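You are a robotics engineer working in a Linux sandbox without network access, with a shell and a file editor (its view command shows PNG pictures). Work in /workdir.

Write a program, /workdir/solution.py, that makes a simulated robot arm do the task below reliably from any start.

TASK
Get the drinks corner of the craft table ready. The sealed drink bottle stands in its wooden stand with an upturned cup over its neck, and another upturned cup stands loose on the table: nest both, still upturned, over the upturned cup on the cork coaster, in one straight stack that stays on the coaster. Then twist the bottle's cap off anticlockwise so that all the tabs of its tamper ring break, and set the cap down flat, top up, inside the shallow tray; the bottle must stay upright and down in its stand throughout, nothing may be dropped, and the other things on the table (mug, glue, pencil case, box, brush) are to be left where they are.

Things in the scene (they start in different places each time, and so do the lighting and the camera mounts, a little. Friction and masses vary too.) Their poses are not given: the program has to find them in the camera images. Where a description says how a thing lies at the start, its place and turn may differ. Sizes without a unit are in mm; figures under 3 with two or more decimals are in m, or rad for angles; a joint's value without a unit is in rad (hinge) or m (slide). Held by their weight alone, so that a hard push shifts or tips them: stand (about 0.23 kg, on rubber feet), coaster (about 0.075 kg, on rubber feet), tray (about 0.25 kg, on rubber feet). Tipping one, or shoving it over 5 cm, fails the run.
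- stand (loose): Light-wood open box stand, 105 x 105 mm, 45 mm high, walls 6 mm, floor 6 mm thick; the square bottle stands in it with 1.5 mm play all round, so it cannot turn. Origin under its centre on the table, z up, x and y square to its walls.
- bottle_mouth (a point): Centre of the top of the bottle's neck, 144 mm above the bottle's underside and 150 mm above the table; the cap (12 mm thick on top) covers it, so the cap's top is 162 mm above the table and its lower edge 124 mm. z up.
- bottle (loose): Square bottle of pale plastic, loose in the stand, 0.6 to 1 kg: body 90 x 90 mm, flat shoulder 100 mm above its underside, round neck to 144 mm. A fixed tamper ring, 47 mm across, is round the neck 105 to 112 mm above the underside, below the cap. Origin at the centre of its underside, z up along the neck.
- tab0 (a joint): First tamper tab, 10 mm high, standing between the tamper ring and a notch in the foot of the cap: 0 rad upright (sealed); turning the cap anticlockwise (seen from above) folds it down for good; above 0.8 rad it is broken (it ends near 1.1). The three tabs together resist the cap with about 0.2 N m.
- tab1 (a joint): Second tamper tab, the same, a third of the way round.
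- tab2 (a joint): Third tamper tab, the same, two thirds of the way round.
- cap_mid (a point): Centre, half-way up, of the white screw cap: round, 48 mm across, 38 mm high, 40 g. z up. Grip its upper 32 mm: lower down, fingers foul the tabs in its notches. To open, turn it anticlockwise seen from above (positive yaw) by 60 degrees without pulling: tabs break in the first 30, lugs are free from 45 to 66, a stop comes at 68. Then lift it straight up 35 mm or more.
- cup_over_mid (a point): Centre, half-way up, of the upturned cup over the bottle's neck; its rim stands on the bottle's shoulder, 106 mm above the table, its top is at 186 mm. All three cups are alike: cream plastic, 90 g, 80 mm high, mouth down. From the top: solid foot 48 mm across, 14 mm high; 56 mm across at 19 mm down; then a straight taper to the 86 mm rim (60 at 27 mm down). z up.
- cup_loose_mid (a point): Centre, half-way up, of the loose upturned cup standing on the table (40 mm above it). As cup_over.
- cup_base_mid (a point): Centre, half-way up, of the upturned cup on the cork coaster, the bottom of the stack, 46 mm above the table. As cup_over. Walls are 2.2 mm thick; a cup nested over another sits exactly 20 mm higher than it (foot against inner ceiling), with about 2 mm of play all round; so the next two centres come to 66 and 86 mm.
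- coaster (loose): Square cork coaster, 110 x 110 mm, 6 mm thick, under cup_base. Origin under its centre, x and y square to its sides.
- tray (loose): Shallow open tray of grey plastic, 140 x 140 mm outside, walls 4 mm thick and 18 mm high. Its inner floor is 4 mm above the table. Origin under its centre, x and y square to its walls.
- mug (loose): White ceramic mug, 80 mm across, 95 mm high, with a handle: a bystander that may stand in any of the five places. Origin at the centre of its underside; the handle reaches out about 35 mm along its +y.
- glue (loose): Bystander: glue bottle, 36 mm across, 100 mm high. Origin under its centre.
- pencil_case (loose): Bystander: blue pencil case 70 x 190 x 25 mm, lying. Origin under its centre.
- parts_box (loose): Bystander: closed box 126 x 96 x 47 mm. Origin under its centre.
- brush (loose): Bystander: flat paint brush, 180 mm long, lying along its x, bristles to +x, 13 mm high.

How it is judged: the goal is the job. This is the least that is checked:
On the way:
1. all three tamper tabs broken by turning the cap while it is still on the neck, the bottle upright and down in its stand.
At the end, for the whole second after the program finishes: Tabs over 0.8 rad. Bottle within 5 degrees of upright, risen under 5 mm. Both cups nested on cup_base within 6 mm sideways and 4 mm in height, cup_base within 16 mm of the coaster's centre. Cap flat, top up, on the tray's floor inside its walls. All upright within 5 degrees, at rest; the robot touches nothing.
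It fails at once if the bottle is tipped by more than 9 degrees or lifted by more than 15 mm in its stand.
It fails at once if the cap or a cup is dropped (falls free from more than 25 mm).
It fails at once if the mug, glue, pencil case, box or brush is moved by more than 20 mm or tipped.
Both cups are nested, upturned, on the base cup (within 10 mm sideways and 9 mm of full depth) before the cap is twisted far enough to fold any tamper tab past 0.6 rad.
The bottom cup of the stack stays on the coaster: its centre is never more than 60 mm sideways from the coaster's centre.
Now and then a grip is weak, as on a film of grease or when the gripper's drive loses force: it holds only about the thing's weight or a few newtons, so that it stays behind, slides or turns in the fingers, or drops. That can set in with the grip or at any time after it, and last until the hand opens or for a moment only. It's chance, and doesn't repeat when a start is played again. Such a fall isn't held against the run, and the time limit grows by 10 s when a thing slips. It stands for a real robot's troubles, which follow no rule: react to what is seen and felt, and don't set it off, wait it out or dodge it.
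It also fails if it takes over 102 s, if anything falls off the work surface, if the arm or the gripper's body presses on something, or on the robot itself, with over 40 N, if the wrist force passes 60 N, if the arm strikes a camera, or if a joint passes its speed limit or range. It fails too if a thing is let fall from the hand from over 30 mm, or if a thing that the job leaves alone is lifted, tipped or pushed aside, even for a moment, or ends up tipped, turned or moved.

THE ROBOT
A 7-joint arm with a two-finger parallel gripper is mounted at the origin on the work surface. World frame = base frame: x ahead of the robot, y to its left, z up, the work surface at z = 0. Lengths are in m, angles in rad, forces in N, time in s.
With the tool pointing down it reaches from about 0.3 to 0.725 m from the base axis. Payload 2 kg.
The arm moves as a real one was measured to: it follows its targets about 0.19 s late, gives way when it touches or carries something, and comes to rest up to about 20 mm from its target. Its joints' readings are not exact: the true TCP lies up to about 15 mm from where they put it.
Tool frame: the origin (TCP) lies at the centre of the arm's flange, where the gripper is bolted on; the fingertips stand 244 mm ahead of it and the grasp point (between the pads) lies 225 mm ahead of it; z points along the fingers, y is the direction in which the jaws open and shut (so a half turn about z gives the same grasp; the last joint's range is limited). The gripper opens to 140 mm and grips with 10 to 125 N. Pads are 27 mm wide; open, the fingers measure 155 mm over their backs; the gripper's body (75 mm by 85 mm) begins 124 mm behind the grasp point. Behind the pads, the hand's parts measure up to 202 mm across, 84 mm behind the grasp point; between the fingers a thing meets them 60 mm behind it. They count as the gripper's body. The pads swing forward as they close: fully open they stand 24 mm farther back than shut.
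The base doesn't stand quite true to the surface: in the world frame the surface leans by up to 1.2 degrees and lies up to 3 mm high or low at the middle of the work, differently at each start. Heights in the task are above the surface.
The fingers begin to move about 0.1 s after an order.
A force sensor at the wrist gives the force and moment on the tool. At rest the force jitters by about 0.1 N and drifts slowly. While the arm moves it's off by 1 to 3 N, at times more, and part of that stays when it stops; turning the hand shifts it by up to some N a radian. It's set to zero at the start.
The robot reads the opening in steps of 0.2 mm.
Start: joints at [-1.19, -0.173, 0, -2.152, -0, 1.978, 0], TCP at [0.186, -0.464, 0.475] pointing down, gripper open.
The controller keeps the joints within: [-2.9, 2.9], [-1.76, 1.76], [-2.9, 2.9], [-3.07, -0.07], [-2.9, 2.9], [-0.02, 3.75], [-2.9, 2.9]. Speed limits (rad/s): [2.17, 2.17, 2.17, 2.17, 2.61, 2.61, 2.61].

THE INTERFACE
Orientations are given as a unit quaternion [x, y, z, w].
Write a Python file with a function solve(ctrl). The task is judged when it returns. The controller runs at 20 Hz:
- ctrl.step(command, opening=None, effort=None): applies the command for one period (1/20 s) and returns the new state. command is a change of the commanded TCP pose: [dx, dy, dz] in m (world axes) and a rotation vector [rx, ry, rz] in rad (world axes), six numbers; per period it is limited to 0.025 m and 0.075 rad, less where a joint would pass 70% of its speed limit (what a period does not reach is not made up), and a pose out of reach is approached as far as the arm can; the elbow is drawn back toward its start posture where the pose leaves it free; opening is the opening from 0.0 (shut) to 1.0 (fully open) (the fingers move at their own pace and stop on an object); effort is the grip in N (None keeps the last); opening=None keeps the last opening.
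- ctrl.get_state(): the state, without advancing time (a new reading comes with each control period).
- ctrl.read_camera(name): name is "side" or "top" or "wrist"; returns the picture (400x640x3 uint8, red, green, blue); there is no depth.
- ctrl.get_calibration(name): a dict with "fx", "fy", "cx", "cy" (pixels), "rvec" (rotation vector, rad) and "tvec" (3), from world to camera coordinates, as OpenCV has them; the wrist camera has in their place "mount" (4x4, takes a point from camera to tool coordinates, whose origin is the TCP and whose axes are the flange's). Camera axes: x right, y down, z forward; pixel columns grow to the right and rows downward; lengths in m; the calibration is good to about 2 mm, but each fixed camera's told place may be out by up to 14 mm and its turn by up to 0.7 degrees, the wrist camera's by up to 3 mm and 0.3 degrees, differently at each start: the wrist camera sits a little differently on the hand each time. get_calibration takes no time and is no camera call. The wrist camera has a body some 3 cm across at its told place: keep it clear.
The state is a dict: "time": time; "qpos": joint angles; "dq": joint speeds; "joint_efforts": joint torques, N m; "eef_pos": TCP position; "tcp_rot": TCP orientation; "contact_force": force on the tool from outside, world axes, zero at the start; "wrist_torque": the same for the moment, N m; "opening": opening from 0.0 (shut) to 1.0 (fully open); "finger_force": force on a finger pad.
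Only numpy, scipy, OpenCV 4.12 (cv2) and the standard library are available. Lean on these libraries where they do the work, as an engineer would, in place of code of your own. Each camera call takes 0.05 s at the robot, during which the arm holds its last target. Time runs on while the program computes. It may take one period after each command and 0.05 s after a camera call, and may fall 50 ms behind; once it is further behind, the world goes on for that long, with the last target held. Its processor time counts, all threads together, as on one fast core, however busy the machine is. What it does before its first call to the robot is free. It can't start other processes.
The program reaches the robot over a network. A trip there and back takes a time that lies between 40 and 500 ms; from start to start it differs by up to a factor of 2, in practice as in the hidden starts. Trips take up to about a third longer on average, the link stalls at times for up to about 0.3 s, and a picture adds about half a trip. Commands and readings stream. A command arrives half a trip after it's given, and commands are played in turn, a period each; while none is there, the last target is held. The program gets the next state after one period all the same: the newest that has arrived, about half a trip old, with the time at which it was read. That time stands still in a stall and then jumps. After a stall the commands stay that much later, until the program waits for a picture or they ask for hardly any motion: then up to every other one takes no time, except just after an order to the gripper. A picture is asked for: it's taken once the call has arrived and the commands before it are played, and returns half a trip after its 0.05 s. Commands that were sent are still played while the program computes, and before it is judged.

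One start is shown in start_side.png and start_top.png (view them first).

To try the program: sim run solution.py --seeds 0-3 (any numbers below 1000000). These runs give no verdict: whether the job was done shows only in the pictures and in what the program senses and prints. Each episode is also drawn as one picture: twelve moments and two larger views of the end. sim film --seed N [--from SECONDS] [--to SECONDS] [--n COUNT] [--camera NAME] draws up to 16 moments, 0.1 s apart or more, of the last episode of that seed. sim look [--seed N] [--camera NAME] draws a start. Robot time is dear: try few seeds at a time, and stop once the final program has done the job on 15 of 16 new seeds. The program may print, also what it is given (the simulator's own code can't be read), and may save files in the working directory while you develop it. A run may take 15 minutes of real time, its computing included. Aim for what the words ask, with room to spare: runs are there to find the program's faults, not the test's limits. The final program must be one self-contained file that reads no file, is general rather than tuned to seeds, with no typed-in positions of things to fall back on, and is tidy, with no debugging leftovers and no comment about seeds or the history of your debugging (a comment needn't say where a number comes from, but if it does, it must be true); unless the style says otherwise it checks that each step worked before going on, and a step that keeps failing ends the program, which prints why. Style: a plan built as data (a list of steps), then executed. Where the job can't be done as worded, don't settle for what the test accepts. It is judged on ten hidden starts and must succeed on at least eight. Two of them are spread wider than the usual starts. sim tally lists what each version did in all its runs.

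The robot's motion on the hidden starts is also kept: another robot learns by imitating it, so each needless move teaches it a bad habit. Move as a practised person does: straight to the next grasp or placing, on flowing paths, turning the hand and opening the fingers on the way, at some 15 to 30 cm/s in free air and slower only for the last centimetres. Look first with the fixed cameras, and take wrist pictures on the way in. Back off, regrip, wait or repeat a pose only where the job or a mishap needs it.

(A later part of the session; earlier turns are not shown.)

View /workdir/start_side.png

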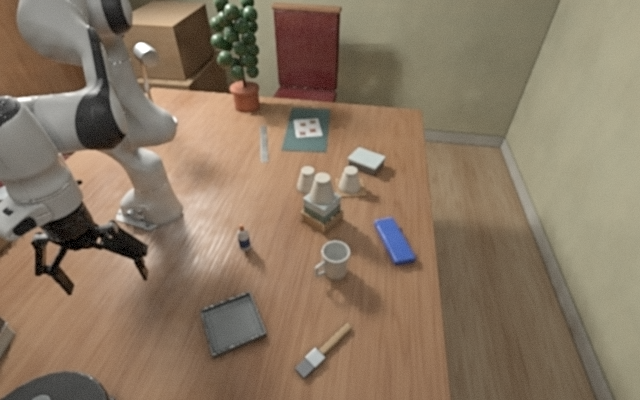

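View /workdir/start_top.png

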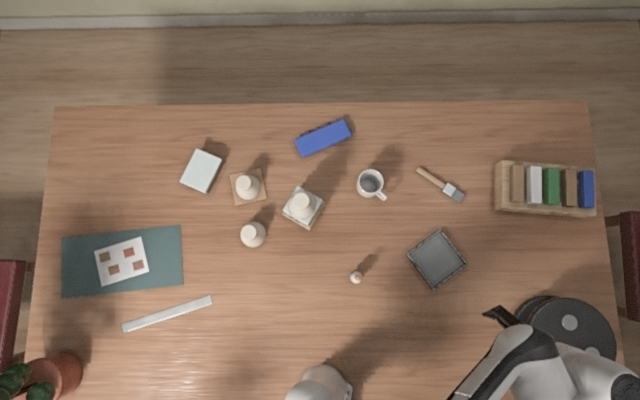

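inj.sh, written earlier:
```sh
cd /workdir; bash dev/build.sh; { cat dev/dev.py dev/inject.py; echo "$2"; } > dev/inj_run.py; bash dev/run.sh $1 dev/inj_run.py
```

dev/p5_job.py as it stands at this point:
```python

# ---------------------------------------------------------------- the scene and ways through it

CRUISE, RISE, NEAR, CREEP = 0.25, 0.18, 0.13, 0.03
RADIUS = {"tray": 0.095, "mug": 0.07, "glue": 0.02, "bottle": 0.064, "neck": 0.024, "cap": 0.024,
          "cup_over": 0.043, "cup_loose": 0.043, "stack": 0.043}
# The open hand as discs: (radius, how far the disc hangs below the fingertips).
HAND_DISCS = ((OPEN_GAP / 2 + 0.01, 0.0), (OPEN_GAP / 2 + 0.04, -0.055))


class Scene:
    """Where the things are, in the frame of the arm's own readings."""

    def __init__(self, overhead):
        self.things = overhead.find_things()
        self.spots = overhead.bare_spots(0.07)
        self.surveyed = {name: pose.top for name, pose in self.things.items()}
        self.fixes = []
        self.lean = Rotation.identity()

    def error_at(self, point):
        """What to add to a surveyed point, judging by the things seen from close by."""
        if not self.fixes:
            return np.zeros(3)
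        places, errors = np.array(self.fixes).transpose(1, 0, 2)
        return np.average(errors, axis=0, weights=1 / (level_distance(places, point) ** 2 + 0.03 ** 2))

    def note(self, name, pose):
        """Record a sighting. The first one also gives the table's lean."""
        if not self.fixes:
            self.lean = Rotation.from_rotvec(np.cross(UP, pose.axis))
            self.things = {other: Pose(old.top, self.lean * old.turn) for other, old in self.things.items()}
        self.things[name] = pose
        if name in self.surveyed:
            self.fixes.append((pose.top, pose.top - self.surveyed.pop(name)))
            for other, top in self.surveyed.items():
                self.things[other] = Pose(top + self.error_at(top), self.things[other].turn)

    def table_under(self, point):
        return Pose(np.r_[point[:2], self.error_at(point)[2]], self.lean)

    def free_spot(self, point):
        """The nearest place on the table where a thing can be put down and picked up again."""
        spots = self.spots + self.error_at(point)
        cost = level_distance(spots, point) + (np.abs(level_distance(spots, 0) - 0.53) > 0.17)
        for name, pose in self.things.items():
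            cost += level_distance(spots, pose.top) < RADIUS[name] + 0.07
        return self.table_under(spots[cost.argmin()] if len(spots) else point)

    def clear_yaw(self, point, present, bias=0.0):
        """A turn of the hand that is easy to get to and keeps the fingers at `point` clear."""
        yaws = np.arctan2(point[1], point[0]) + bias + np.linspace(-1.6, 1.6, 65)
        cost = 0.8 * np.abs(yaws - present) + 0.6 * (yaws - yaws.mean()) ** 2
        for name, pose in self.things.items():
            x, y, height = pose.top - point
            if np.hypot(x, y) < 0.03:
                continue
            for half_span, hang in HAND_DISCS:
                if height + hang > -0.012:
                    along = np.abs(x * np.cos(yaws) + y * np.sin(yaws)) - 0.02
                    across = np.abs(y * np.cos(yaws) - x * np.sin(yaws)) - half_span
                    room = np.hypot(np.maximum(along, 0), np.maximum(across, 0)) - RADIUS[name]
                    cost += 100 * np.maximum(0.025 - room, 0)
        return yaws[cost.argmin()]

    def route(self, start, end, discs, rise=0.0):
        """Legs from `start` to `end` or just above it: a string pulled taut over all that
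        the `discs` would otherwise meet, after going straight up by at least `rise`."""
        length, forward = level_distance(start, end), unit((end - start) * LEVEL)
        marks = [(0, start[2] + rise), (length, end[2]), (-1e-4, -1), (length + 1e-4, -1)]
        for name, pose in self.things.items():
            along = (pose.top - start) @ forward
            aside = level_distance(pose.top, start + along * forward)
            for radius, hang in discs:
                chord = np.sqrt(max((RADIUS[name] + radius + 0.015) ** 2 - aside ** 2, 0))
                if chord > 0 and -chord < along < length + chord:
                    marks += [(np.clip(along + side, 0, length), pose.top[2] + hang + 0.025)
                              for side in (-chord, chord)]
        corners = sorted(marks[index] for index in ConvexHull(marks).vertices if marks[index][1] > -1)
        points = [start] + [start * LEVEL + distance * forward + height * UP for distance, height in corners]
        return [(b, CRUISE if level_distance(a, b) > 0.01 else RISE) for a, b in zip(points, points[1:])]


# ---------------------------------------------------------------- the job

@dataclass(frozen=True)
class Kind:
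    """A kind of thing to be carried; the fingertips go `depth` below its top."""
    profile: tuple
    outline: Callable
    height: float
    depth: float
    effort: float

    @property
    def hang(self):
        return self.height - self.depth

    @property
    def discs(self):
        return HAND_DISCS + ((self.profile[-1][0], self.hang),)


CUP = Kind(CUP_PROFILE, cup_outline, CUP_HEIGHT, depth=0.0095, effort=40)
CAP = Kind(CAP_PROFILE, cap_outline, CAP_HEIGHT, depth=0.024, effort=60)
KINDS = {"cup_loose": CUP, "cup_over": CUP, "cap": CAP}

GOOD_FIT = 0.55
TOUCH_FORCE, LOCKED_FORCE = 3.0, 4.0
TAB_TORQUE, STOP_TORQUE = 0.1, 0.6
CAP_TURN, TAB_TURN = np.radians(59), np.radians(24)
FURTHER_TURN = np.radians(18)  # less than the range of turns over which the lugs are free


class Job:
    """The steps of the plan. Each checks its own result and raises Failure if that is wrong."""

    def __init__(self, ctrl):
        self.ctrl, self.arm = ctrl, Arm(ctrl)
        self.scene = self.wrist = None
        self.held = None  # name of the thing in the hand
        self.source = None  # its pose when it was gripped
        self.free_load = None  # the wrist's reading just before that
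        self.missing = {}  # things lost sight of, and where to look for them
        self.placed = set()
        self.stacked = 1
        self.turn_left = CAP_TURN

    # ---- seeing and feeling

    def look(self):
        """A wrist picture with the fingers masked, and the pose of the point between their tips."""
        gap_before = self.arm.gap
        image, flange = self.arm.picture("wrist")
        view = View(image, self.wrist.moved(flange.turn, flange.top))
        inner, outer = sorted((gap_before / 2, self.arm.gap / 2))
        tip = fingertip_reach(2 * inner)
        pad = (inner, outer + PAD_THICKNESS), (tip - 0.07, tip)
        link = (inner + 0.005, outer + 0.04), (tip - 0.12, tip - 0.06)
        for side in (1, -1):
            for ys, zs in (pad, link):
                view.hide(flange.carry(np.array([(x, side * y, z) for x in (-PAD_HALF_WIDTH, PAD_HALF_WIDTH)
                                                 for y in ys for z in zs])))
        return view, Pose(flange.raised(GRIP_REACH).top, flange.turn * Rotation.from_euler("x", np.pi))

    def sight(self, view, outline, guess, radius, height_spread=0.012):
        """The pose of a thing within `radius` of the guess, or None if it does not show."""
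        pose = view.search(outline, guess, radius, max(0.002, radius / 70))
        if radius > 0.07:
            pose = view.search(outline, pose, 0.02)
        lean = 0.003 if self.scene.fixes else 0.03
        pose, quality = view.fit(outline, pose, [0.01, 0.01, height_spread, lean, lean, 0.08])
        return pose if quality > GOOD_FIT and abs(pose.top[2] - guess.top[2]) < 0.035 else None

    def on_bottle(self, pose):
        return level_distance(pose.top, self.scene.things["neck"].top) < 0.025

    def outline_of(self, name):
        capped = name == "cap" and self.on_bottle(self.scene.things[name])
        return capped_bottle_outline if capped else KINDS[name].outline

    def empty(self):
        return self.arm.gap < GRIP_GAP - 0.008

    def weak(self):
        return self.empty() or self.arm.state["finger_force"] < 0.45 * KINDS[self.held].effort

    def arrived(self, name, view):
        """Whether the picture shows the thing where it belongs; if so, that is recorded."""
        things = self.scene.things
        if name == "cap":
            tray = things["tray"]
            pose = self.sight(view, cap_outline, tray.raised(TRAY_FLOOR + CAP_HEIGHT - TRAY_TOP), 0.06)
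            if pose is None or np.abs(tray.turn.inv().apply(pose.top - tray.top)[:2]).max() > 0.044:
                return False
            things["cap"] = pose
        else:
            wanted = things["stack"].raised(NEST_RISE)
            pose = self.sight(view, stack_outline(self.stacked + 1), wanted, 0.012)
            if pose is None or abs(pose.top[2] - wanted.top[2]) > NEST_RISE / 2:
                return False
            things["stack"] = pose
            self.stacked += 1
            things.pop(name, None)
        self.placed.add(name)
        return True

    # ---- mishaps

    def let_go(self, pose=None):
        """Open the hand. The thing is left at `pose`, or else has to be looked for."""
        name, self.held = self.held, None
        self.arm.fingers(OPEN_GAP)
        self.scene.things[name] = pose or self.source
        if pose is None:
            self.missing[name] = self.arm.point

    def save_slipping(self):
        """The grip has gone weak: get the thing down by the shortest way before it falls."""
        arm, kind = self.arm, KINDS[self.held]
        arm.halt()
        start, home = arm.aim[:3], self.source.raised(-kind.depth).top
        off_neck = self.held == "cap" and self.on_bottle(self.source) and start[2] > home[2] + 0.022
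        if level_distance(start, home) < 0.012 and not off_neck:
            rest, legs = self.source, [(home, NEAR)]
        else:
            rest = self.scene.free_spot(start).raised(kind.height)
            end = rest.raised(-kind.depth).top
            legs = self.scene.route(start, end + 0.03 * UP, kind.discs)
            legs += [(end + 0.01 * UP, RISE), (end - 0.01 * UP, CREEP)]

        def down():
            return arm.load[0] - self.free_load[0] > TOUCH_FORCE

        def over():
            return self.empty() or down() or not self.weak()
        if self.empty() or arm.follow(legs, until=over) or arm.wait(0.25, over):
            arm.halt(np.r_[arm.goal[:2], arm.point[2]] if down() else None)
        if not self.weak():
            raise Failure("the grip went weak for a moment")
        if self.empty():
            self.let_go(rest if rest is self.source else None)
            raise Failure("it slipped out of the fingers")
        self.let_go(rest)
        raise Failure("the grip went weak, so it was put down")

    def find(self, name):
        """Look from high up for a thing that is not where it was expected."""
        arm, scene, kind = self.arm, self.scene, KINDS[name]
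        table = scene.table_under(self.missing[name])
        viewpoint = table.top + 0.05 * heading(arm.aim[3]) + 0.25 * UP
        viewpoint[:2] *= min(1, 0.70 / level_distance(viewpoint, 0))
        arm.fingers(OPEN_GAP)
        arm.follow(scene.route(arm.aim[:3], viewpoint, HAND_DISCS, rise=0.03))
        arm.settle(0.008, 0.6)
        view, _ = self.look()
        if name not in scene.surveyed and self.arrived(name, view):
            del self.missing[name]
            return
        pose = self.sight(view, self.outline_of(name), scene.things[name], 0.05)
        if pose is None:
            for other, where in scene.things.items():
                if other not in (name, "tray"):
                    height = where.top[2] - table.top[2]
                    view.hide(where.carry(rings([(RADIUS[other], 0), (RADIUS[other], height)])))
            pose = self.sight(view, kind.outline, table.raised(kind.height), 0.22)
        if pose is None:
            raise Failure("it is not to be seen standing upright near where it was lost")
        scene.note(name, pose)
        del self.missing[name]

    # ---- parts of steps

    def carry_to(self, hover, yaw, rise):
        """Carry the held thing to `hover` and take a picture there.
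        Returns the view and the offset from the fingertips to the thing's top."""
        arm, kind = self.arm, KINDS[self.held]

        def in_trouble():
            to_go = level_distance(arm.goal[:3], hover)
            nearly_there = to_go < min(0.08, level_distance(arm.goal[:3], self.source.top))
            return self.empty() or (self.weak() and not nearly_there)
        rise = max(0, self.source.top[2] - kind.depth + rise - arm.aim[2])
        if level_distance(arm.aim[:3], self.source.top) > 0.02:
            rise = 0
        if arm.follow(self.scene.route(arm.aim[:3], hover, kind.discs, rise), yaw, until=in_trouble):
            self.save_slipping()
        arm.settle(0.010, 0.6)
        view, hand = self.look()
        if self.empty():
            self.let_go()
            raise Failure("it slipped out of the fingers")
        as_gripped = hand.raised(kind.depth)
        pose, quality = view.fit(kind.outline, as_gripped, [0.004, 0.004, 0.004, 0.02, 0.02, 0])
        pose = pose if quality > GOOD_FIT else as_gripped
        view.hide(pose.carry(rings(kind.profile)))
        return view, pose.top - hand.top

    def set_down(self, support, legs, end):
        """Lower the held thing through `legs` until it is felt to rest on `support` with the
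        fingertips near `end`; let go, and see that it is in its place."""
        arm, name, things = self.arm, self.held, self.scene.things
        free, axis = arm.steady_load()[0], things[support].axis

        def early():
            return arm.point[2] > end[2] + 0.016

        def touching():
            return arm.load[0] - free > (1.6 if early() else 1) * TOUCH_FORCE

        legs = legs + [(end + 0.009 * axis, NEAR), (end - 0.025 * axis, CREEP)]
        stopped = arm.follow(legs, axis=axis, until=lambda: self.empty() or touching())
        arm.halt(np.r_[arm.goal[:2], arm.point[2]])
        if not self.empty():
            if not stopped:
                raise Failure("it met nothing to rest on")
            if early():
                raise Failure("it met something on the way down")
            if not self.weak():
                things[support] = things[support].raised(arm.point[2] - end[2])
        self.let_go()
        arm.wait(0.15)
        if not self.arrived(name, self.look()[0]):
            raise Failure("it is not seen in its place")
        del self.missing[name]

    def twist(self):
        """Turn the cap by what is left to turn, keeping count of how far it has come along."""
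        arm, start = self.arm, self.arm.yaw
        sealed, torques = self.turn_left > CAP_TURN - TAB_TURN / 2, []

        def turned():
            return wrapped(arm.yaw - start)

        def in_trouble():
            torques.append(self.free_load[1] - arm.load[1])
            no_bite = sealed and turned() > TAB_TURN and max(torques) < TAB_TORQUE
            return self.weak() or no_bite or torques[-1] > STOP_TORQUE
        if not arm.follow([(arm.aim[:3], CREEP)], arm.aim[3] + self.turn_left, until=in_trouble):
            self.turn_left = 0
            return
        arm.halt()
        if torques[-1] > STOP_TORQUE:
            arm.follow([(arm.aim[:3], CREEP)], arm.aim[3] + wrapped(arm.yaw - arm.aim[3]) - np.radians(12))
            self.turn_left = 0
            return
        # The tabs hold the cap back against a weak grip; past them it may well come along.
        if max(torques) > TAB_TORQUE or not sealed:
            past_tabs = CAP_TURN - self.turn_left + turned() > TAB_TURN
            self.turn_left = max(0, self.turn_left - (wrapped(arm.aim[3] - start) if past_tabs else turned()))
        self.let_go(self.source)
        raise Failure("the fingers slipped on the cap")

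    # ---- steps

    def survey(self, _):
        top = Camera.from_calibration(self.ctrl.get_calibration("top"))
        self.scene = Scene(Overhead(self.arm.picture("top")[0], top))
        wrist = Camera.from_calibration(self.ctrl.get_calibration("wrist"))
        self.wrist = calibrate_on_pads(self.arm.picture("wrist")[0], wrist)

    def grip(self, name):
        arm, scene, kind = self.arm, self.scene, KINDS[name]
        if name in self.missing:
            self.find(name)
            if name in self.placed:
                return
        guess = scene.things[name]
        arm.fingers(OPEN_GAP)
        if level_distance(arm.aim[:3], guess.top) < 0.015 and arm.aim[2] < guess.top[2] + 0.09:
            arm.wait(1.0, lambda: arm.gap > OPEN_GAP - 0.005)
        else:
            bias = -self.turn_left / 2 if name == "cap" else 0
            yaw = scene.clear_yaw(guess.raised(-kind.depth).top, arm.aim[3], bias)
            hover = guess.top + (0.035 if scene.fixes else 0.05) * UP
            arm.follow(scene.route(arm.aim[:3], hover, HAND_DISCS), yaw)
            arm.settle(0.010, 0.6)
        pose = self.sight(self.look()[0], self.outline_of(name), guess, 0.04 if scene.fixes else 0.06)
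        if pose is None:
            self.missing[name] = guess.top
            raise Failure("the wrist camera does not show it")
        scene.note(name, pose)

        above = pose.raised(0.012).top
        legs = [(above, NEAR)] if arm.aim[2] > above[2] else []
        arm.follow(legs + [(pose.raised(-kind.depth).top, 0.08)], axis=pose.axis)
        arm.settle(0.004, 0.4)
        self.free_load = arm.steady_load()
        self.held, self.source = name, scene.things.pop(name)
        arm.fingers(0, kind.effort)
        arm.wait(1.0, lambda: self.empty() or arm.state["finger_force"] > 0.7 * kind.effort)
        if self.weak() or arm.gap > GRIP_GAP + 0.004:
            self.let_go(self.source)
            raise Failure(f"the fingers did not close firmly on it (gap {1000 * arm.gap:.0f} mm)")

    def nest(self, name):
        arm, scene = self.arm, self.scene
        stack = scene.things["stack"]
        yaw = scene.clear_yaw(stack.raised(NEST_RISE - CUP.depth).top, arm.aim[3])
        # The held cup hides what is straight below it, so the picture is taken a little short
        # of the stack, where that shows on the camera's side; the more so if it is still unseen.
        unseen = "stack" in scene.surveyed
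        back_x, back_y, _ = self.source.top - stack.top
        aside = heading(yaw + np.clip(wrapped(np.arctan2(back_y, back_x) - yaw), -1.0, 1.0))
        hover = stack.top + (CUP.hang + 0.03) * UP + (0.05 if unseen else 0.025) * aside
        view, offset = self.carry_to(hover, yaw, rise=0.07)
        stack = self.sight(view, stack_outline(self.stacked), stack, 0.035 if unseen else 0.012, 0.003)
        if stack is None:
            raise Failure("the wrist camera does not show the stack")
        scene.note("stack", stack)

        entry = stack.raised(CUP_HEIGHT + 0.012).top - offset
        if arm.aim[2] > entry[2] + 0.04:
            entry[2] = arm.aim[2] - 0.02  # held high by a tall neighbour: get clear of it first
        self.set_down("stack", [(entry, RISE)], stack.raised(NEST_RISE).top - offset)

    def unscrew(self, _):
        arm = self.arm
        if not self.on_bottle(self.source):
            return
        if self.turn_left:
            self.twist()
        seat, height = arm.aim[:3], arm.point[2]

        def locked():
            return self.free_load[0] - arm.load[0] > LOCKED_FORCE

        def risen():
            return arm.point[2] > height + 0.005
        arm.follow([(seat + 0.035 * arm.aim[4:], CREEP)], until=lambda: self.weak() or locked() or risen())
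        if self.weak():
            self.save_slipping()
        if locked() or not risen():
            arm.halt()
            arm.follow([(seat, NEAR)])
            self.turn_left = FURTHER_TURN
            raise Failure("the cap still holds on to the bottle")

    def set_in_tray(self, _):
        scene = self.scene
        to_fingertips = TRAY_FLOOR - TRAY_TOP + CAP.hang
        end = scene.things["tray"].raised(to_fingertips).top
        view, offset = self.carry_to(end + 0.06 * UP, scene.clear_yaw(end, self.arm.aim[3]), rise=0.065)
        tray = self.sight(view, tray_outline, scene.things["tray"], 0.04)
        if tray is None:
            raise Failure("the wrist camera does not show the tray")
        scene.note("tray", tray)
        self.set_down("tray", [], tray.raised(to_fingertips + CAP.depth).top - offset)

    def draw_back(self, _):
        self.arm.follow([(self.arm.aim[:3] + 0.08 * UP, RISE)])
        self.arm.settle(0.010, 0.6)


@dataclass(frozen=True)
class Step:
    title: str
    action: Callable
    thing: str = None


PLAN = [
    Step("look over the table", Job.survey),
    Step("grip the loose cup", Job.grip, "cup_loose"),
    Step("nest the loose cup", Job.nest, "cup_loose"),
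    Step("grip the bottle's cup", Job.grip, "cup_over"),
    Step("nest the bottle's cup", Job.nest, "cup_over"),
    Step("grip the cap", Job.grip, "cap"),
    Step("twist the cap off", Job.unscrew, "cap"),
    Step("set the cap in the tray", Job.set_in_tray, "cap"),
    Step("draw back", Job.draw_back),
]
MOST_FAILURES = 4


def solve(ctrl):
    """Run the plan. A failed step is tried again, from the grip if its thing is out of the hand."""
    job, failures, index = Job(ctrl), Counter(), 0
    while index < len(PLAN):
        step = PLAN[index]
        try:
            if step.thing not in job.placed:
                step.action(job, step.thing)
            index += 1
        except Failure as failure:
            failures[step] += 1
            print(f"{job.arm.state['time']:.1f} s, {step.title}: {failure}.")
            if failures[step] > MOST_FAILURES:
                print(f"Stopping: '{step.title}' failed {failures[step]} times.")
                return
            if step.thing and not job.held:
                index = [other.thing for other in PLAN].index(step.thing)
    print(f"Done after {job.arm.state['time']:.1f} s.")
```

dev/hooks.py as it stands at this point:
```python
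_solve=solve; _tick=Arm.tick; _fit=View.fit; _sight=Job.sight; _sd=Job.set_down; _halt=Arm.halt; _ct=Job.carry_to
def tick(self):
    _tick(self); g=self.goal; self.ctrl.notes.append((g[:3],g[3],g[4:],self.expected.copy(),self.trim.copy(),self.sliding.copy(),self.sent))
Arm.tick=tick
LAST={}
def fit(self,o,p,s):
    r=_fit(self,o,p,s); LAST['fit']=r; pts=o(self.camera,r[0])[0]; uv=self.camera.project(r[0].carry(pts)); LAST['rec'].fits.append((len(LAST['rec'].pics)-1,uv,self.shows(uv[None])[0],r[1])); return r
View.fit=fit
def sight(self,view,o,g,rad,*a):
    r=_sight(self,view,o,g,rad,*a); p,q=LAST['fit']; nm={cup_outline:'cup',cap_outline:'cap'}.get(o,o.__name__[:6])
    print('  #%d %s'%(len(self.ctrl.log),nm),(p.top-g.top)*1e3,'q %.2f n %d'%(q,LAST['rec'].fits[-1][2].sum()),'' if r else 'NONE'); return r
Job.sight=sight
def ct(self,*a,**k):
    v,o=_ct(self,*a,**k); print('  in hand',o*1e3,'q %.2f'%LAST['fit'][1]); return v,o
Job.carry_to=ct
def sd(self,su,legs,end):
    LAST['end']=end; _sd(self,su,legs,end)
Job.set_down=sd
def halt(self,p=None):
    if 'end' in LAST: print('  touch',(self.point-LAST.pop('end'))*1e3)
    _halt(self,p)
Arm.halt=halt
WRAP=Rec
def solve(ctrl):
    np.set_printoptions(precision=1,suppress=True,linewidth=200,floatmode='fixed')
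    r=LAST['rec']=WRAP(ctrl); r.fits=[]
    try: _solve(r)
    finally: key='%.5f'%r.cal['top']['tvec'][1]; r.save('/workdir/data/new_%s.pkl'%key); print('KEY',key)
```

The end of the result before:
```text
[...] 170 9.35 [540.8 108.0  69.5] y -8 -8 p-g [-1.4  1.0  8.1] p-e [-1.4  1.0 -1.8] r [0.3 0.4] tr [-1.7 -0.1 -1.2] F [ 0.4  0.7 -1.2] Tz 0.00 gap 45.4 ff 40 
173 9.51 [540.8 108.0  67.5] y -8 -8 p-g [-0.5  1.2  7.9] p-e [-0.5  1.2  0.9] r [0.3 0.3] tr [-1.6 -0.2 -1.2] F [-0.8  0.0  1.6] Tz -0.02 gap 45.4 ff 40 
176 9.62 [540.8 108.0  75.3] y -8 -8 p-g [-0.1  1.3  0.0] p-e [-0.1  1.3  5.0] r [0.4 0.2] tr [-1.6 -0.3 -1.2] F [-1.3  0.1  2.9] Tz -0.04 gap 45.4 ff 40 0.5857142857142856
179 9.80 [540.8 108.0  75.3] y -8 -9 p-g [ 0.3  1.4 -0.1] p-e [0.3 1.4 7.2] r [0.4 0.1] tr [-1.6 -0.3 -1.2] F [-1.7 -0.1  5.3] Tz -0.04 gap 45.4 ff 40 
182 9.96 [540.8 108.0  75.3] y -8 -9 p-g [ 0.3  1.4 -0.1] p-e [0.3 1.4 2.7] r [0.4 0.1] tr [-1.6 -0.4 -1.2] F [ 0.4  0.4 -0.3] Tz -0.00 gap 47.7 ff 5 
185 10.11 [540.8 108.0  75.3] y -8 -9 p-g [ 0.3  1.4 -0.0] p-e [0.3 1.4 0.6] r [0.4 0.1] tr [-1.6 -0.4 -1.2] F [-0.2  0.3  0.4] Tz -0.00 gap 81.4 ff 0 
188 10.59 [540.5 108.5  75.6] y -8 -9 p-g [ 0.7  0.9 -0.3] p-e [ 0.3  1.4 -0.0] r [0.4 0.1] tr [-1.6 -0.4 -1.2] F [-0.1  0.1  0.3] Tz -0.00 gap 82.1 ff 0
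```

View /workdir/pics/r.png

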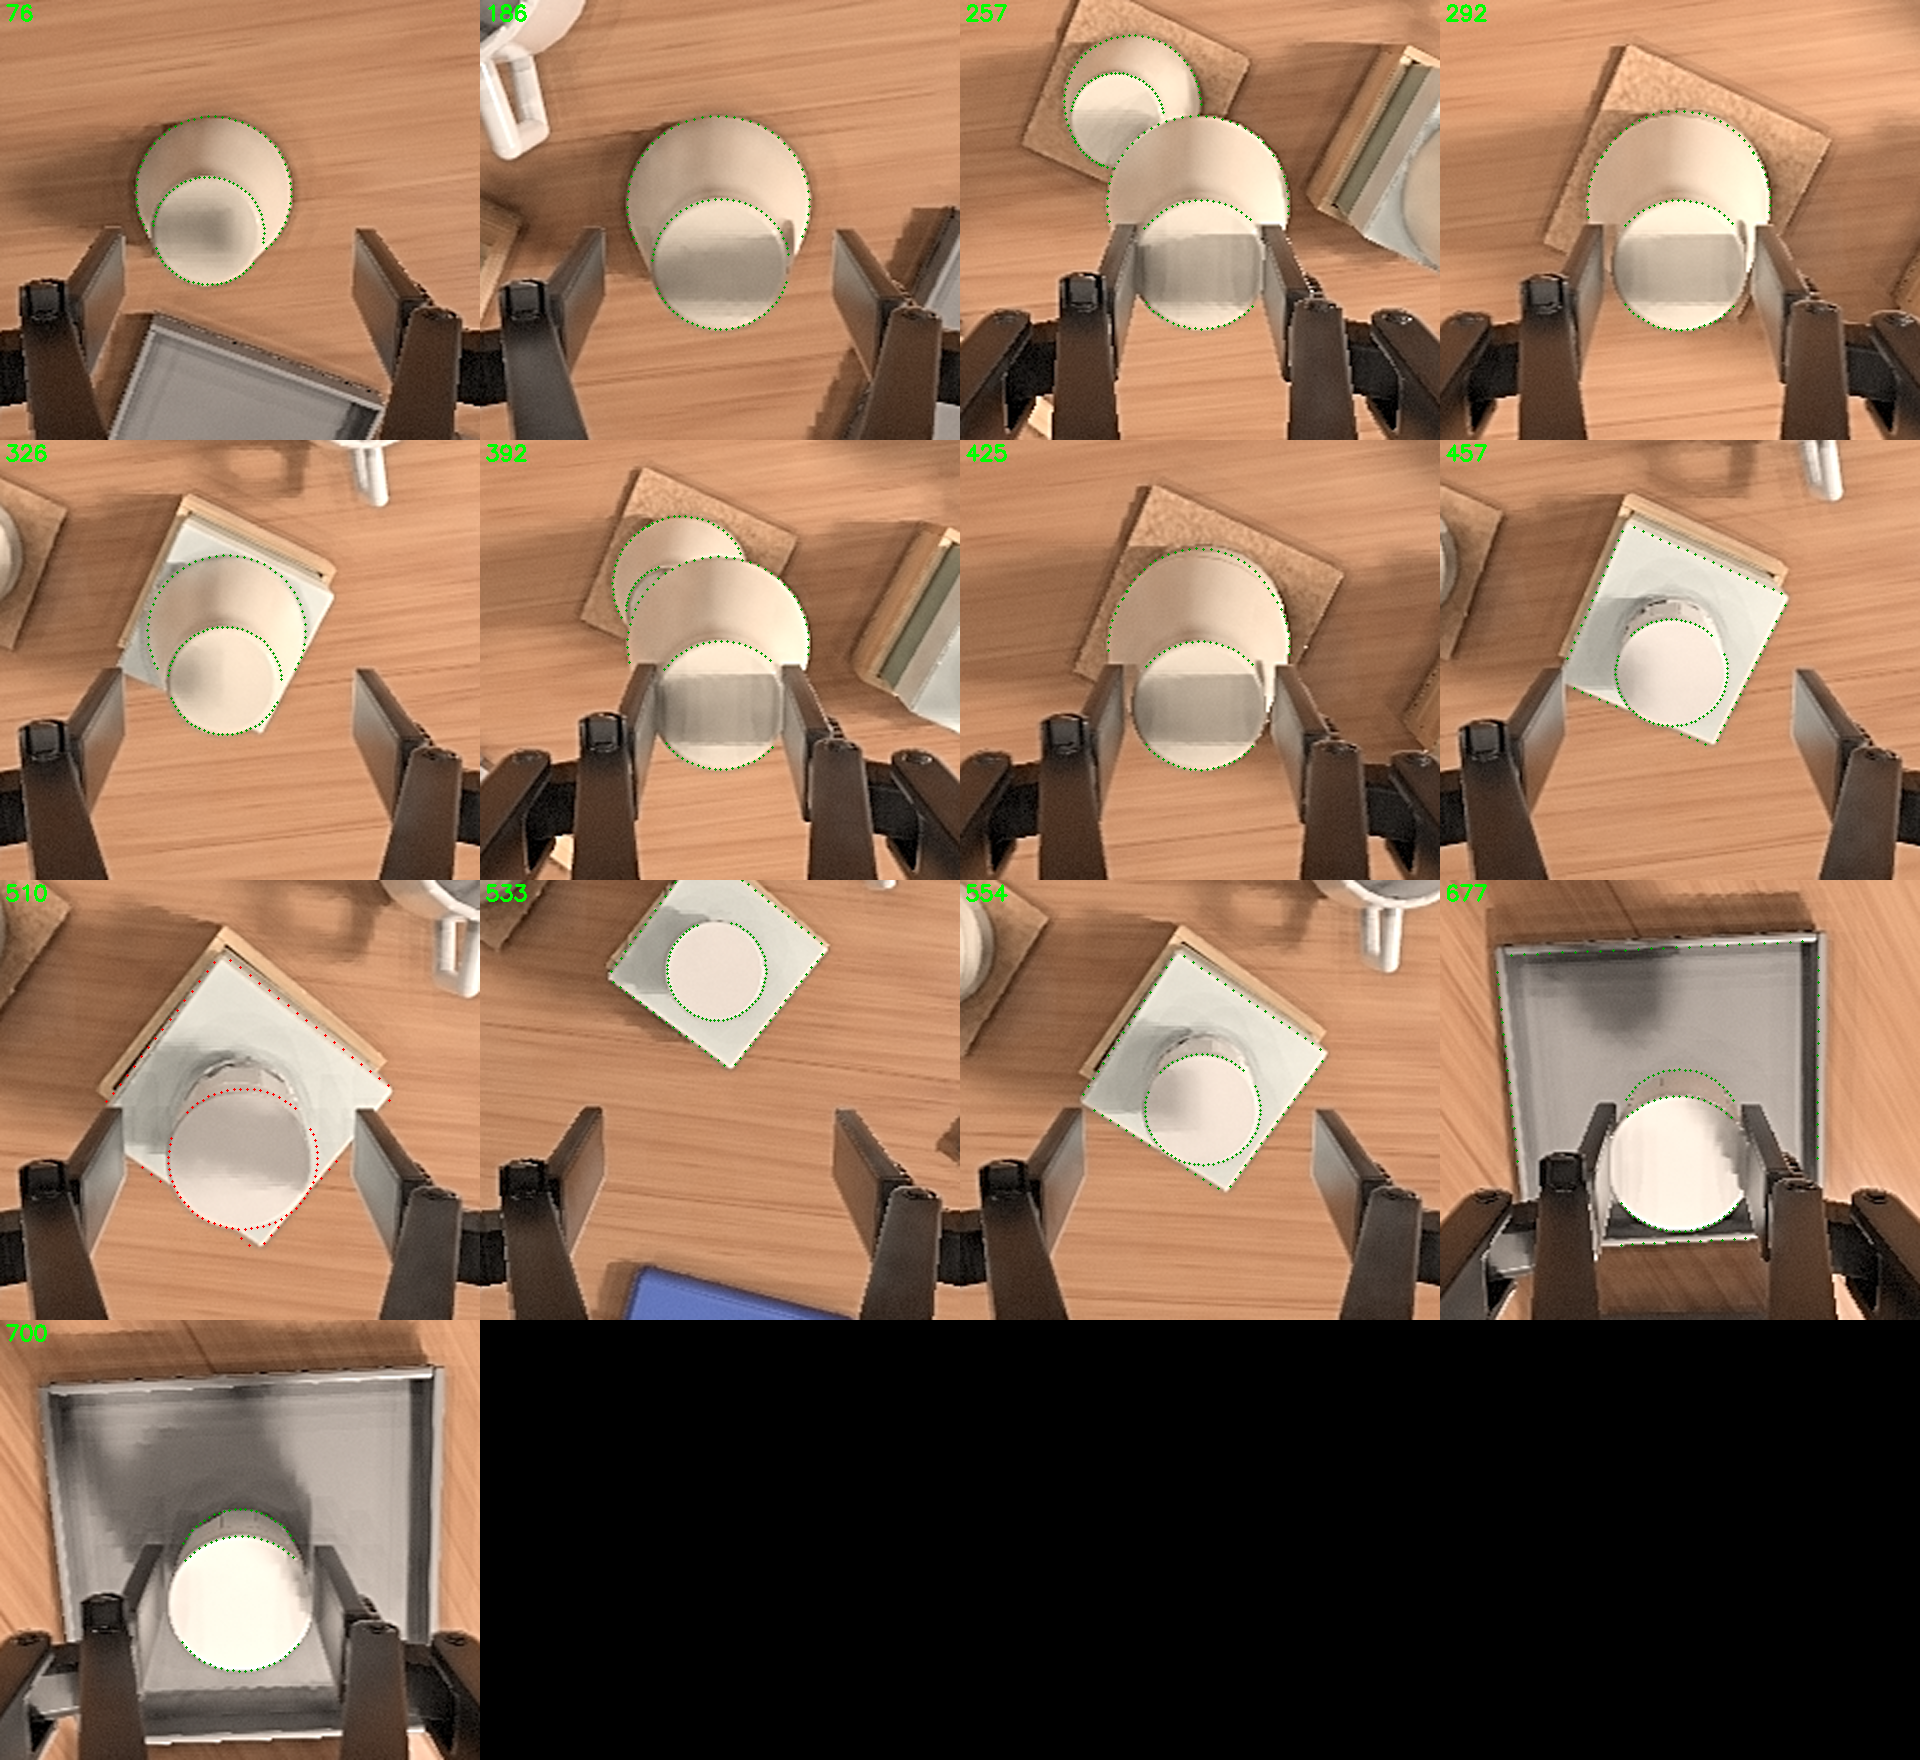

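```bash
cd /workdir; python3 - <<'E'
s=open('dev/p5_job.py').read()
s=s.replace('''        pose = view.search(outline, guess, radius, max(0.002, radius / 70))
        if radius > 0.07:
            pose = view.search(outline, pose, 0.02)
        lean = 0.003 if self.scene.fixes else 0.03
        pose, quality = view.fit(outline, pose, [0.01, 0.01, height_spread, lean, lean, 0.08])
''','''        start = view.search(outline, guess, radius, max(0.002, radius / 70))
        if radius > 0.07:
            start = view.search(outline, start, 0.02)
        lean = 0.003 if self.scene.fixes else 0.03
        spread = [0.01, 0.01, height_spread, lean, lean, 0.08]
        pose, quality = view.fit(outline, start, spread)
        if quality < 0.8:
            pose, quality = max((pose, quality), view.fit(outline, guess, spread), key=lambda fit: fit[1])
''')
a=s.index("    def grip(self"); b=s.index("    def nest(")
s=s[:a]+'''    def grip(self, name):
        arm, kind = self.arm, KINDS[name]
        if name in self.missing:
            self.find(name)
            if name in self.placed:
                return
        arm.fingers(OPEN_GAP)
        if self.between_fingers:
            arm.wait(1.0, lambda: arm.gap > GRIP_GAP + 0.008)
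        else:
            self.reach_round(name)
        self.between_fingers = False
        self.free_load = arm.steady_load()
        self.held, self.source = name, self.scene.things.pop(name)
        arm.fingers(0, kind.effort)
        arm.wait(1.0, lambda: self.empty() or arm.state["finger_force"] > 0.7 * kind.effort)
        if self.weak() or arm.gap > GRIP_GAP + 0.004:
            self.let_go(self.source)
            raise Failure(f"the fingers did not close firmly on it (gap {1000 * arm.gap:.0f} mm)")

'''+s[b:]
s=s.replace('''    # ---- parts of steps
''','''    # ---- parts of steps

    def reach_round(self, name):
        """Bring the open fingers down round a thing, taking a picture of it on the way in."""
        arm, scene, kind = self.arm, self.scene, KINDS[name]
        guess = scene.things[name]
        if level_distance(arm.aim[:3], guess.top) < 0.015 and arm.aim[2] < guess.top[2] + 0.09:
            arm.wait(1.0, lambda: arm.gap > OPEN_GAP - 0.005)
        else:
            bias = -self.turn_left / 2 if name == "cap" else 0
            yaw = scene.clear_yaw(guess.raised(-kind.depth).top, arm.aim[3], bias)
            hover = guess.top + (0.035 if scene.fixes else 0.05) * UP
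            arm.follow(scene.route(arm.aim[:3], hover, HAND_DISCS), yaw)
        arm.settle(0.010, 0.6)
        pose = self.sight(self.look()[0], self.outline_of(name), guess, 0.04 if scene.fixes else 0.06)
        if pose is None:
            self.missing[name] = guess.top
            raise Failure("the wrist camera does not show it")
        scene.note(name, pose)
        above = pose.raised(0.012).top
        legs = [(above, NEAR)] if arm.aim[2] > above[2] else []
        arm.follow(legs + [(pose.raised(-kind.depth).top, 0.08)], axis=pose.axis)
        arm.settle(0.004, 0.4)
''')
s=s.replace('''        self.let_go(rest)
        raise Failure("the grip went weak, so''','''        self.let_go(rest)
        self.between_fingers = rest is self.source and np.linalg.norm(arm.point - home) < 0.005
        raise Failure("the grip went weak, so''')
s=s.replace('''        self.let_go(self.source)
        raise Failure("the fingers slipped''','''        self.let_go(self.source)
        self.between_fingers = True
        raise Failure("the fingers slipped''')
s=s.replace("        self.missing = {}","        self.between_fingers = False  # whether it was let go just where it was gripped\n        self.missing = {}")
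s=s.replace("seat + 0.035 * arm.aim[4:], CREEP)","seat + 0.04 * arm.aim[4:], 0.04)").replace("end + 0.009 * axis","end + 0.010 * axis")
open('dev/p5_job.py','w').write(s)
s=open('dev/hooks.py').read()
s=s.replace("LAST['fit']=r;","LAST['fit']=r; LAST.setdefault('all',[]).append(r);").replace("    r=_sight(self,view,o,g,rad,*a); p,q=LAST['fit'];","    LAST['all']=[]; r=_sight(self,view,o,g,rad,*a); p,q=max(LAST['all'],key=lambda f:f[1]);")
open('dev/hooks.py','w').write(s)
E
bash dev/inj.sh 6 "FAULTS={1:('drop',30),4:('weak',14),5:('weak',72)}"; bash dev/inj.sh 8 "FAULTS={2:('drop',36)}"; bash dev/inj.sh 10 "FAULTS={2:('drop',14),4:('drop',74)}"; ls -t pics | head -3
```

```text
seed 6: ran (49.85 s, 0.32 s of it while the program computed)
  peaks (forces smoothed over 0.04 s; joint_speed as a share of its limit): {'wrist_N': 8.53, 'joint_speed': 0.38}
  printed:
      #72 cup [  9.7 -10.5   7.8] q 0.96 n 114 
      INJECT ('drop', 30) 123
    8.3 s, nest the loose cup: it slipped out of the fingers.
      #165 outlin [ -2.7  -3.0 -23.6] q 0.84 n 132 
      #165 cup [ 1.6  2.4 -1.2] q 0.30 n 112 NONE
      #165 cup [-12.7 124.4  -3.8] q 0.92 n 113 
      #194 cup [-1.3  3.5  5.7] q 0.96 n 114 
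      in hand [-1.7 -0.8  7.7] q 0.75
      #262 outlin [-4.7  1.7 -1.3] q 0.92 n 83 
      touch [ 0.1 -0.5 -0.8]
      #303 outlin [1.1 0.9 2.6] q 0.98 n 86 
      #359 cup [9.6 5.3 3.0] q 0.81 n 113 
      in hand [-0.3  0.2  6.7] q 0.91
      #447 outlin [ 1.2 -0.6  0.9] q 0.96 n 54 
      touch [ 0.4  0.8 -5.7]
      #488 outlin [-0.1  1.1 -1.1] q 0.97 n 91 
      #542 capped [-0.2  1.8  1.3] q 0.81 n 129 
      INJECT ('weak', 14) 581
    33.6 s, twist the cap off: the fingers slipped on the cap.
      INJECT ('weak', 72) 660
    39.5 s, set the cap in the tray: the grip went weak, so it was put down.
      #712 cap [-1.2  3.7 -2.4] q 0.87 n 95 
      in hand [ 0.4  0.6 22.3] q 0.87
      #798 tray_o [-4.1  7.2  1.4] q 0.99 n 75 
      touch [ 1.5 -2.8 -0.0]
      #828 cap [ 2.9 -3.4  0.2] q 0.82 n 67 
    Done after 48.2 s.
seed 6 drawn, picture: /workdir/pics/film_45_6.png
1 run
seed 8: ran (33.27 s, 0.57 s of it while the program computed)
  peaks (forces smoothed over 0.04 s; joint_speed as a share of its limit): {'wrist_N': 10.92, 'joint_speed': 0.32}
  printed:
      #81 cup [ 6.2 -1.3  5.4] q 0.95 n 115 
      in hand [-3.4  0.6 11.8] q 0.95
      #169 outlin [ 0.3 -0.1 -0.3] q 0.90 n 78 
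      touch [-0.2  3.0  2.7]
      #208 outlin [ 1.5  2.3 -1.4] q 0.91 n 89 
      #244 cup [-1.2 -0.4 -0.6] q 0.88 n 114 
      INJECT ('drop', 36) 300
    18.3 s, nest the bottle's cup: it slipped out of the fingers.
      #333 outlin [ -2.0  -5.9 -21.5] q 0.99 n 144 
      #333 cup [  0.9   1.3 -26.0] q 0.68 n 107 
      #367 cup [-1.0  0.8  6.7] q 0.55 n 113 NONE
    21.7 s, grip the bottle's cup: the wrist camera does not show it.
      #388 outlin [ -3.1 -16.0 -33.5] q 0.81 n 117 
      #388 cup [-1.0  0.2  0.1] q 0.54 n 144 NONE
      #388 cup [ 44.0 -81.3  -5.1] q 0.54 n 0 NONE
    23.1 s, grip the bottle's cup: it is not to be seen standing upright near where it was lost.
      #404 outlin [ -2.5 -14.8 -32.6] q 0.81 n 120 
      #404 cup [-0.1 -0.5 -0.9] q 0.52 n 144 NONE
      #404 cup [ 43.7 -76.5   5.3] q 0.61 n 0 
      #426 cup [ -6.4 -28.7   2.9] q 0.43 n 120 NONE
    25.9 s, grip the bottle's cup: the wrist camera does not show it.
      #449 outlin [ -2.3  -5.7 -21.8] q 0.76 n 119 
      #449 cup [ -8.8  -9.7 -16.1] q 0.70 n 144 
      #471 cup [  2.3 -25.4   3.8] q 0.39 n 116 NONE
    28.9 s, grip the bottle's cup: the wrist camera does not show it.
      #495 outlin [ -3.7  -9.5 -29.1] q 0.81 n 112 
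      #495 cup [-0.9 -0.4  0.1] q 0.62 n 144 
      #518 cup [-5.8 16.9  1.2] q 0.34 n 116 NONE
    31.8 s, grip the bottle's cup: the wrist camera does not show it.
    Stopping: 'grip the bottle's cup' failed 5 times.
seed 8 drawn, picture: /workdir/pics/film_46_8.png
1 run
seed 10: ran (50.9 s, 0.17 s of it while the program computed)
  peaks (forces smoothed over 0.04 s; joint_speed as a share of its limit): {'wrist_N': 7.22, 'joint_speed': 0.42}
  printed:
      #76 cup [ 11.6 -12.0  10.0] q 0.81 n 113 
      in hand [-2.5  0.5 10.2] q 0.95
      #181 outlin [-8.4 -1.2 -4.6] q 0.90 n 84 
      touch [-0.7 -0.1  1.9]
      #219 outlin [ 0.9 -0.8  1.3] q 0.90 n 87 
      #271 cup [ 0.6 -0.9 -3.6] q 0.77 n 113 
      INJECT ('drop', 14) 305
    18.1 s, nest the bottle's cup: it slipped out of the fingers.
      #330 cup [ 0.2 -1.3  2.7] q 0.83 n 113 
      in hand [-0.7  0.6 10.7] q 0.90
      #411 outlin [ 0.6 -1.1  0.8] q 0.69 n 53 
      touch [-0.0 -1.1 -1.8]
      #446 outlin [ 0.6 -1.4  0.9] q 0.73 n 91 
      #501 capped [0.2 1.5 2.7] q 0.83 n 127 
      INJECT ('drop', 74) 599
    34.2 s, set the cap in the tray: it slipped out of the fingers.
      #644 cap [-26.5  51.8   3.5] q 0.36 n 78 NONE
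      #644 capped [ 0.3 -2.2 -0.8] q 0.60 n 112 
      #664 capped [2.3 2.6 2.6] q 0.64 n 129 
    39.2 s, grip the cap: the fingers did not close firmly on it (gap 32 mm).
      #708 capped [-1.4  1.2 -3.4] q 0.54 n 115 NONE
    40.0 s, grip the cap: the wrist camera does not show it.
      #731 cap [-14.2  49.1  -0.1] q 0.30 n 34 NONE
      #731 capped [-1.8 -3.0 -4.1] q 0.72 n 123 
      #748 capped [1.4 3.6 2.8] q 0.60 n 126 
    44.2 s, grip the cap: the fingers did not close firmly on it (gap 32 mm).
      #792 capped [-1.1  0.7 -2.0] q 0.54 n 112 NONE
    45.1 s, grip the cap: the wrist camera does not show it.
      #815 cap [-7.5 47.9 -1.0] q 0.29 n 30 NONE
      #815 capped [-1.6 -2.8 -3.3] q 0.72 n 123 
      #832 capped [1.7 3.1 3.1] q 0.57 n 127 
    49.4 s, grip the cap: the fingers did not close firmly on it (gap 31 mm).
    Stopping: 'grip the cap' failed 5 times.
seed 10 drawn, picture: /workdir/pics/film_47_10.png
1 run
film_47_10.png
film_46_8.png
film_45_6.png
```

View /workdir/pics/film_46_8.png

View /workdir/pics/film_47_10.png

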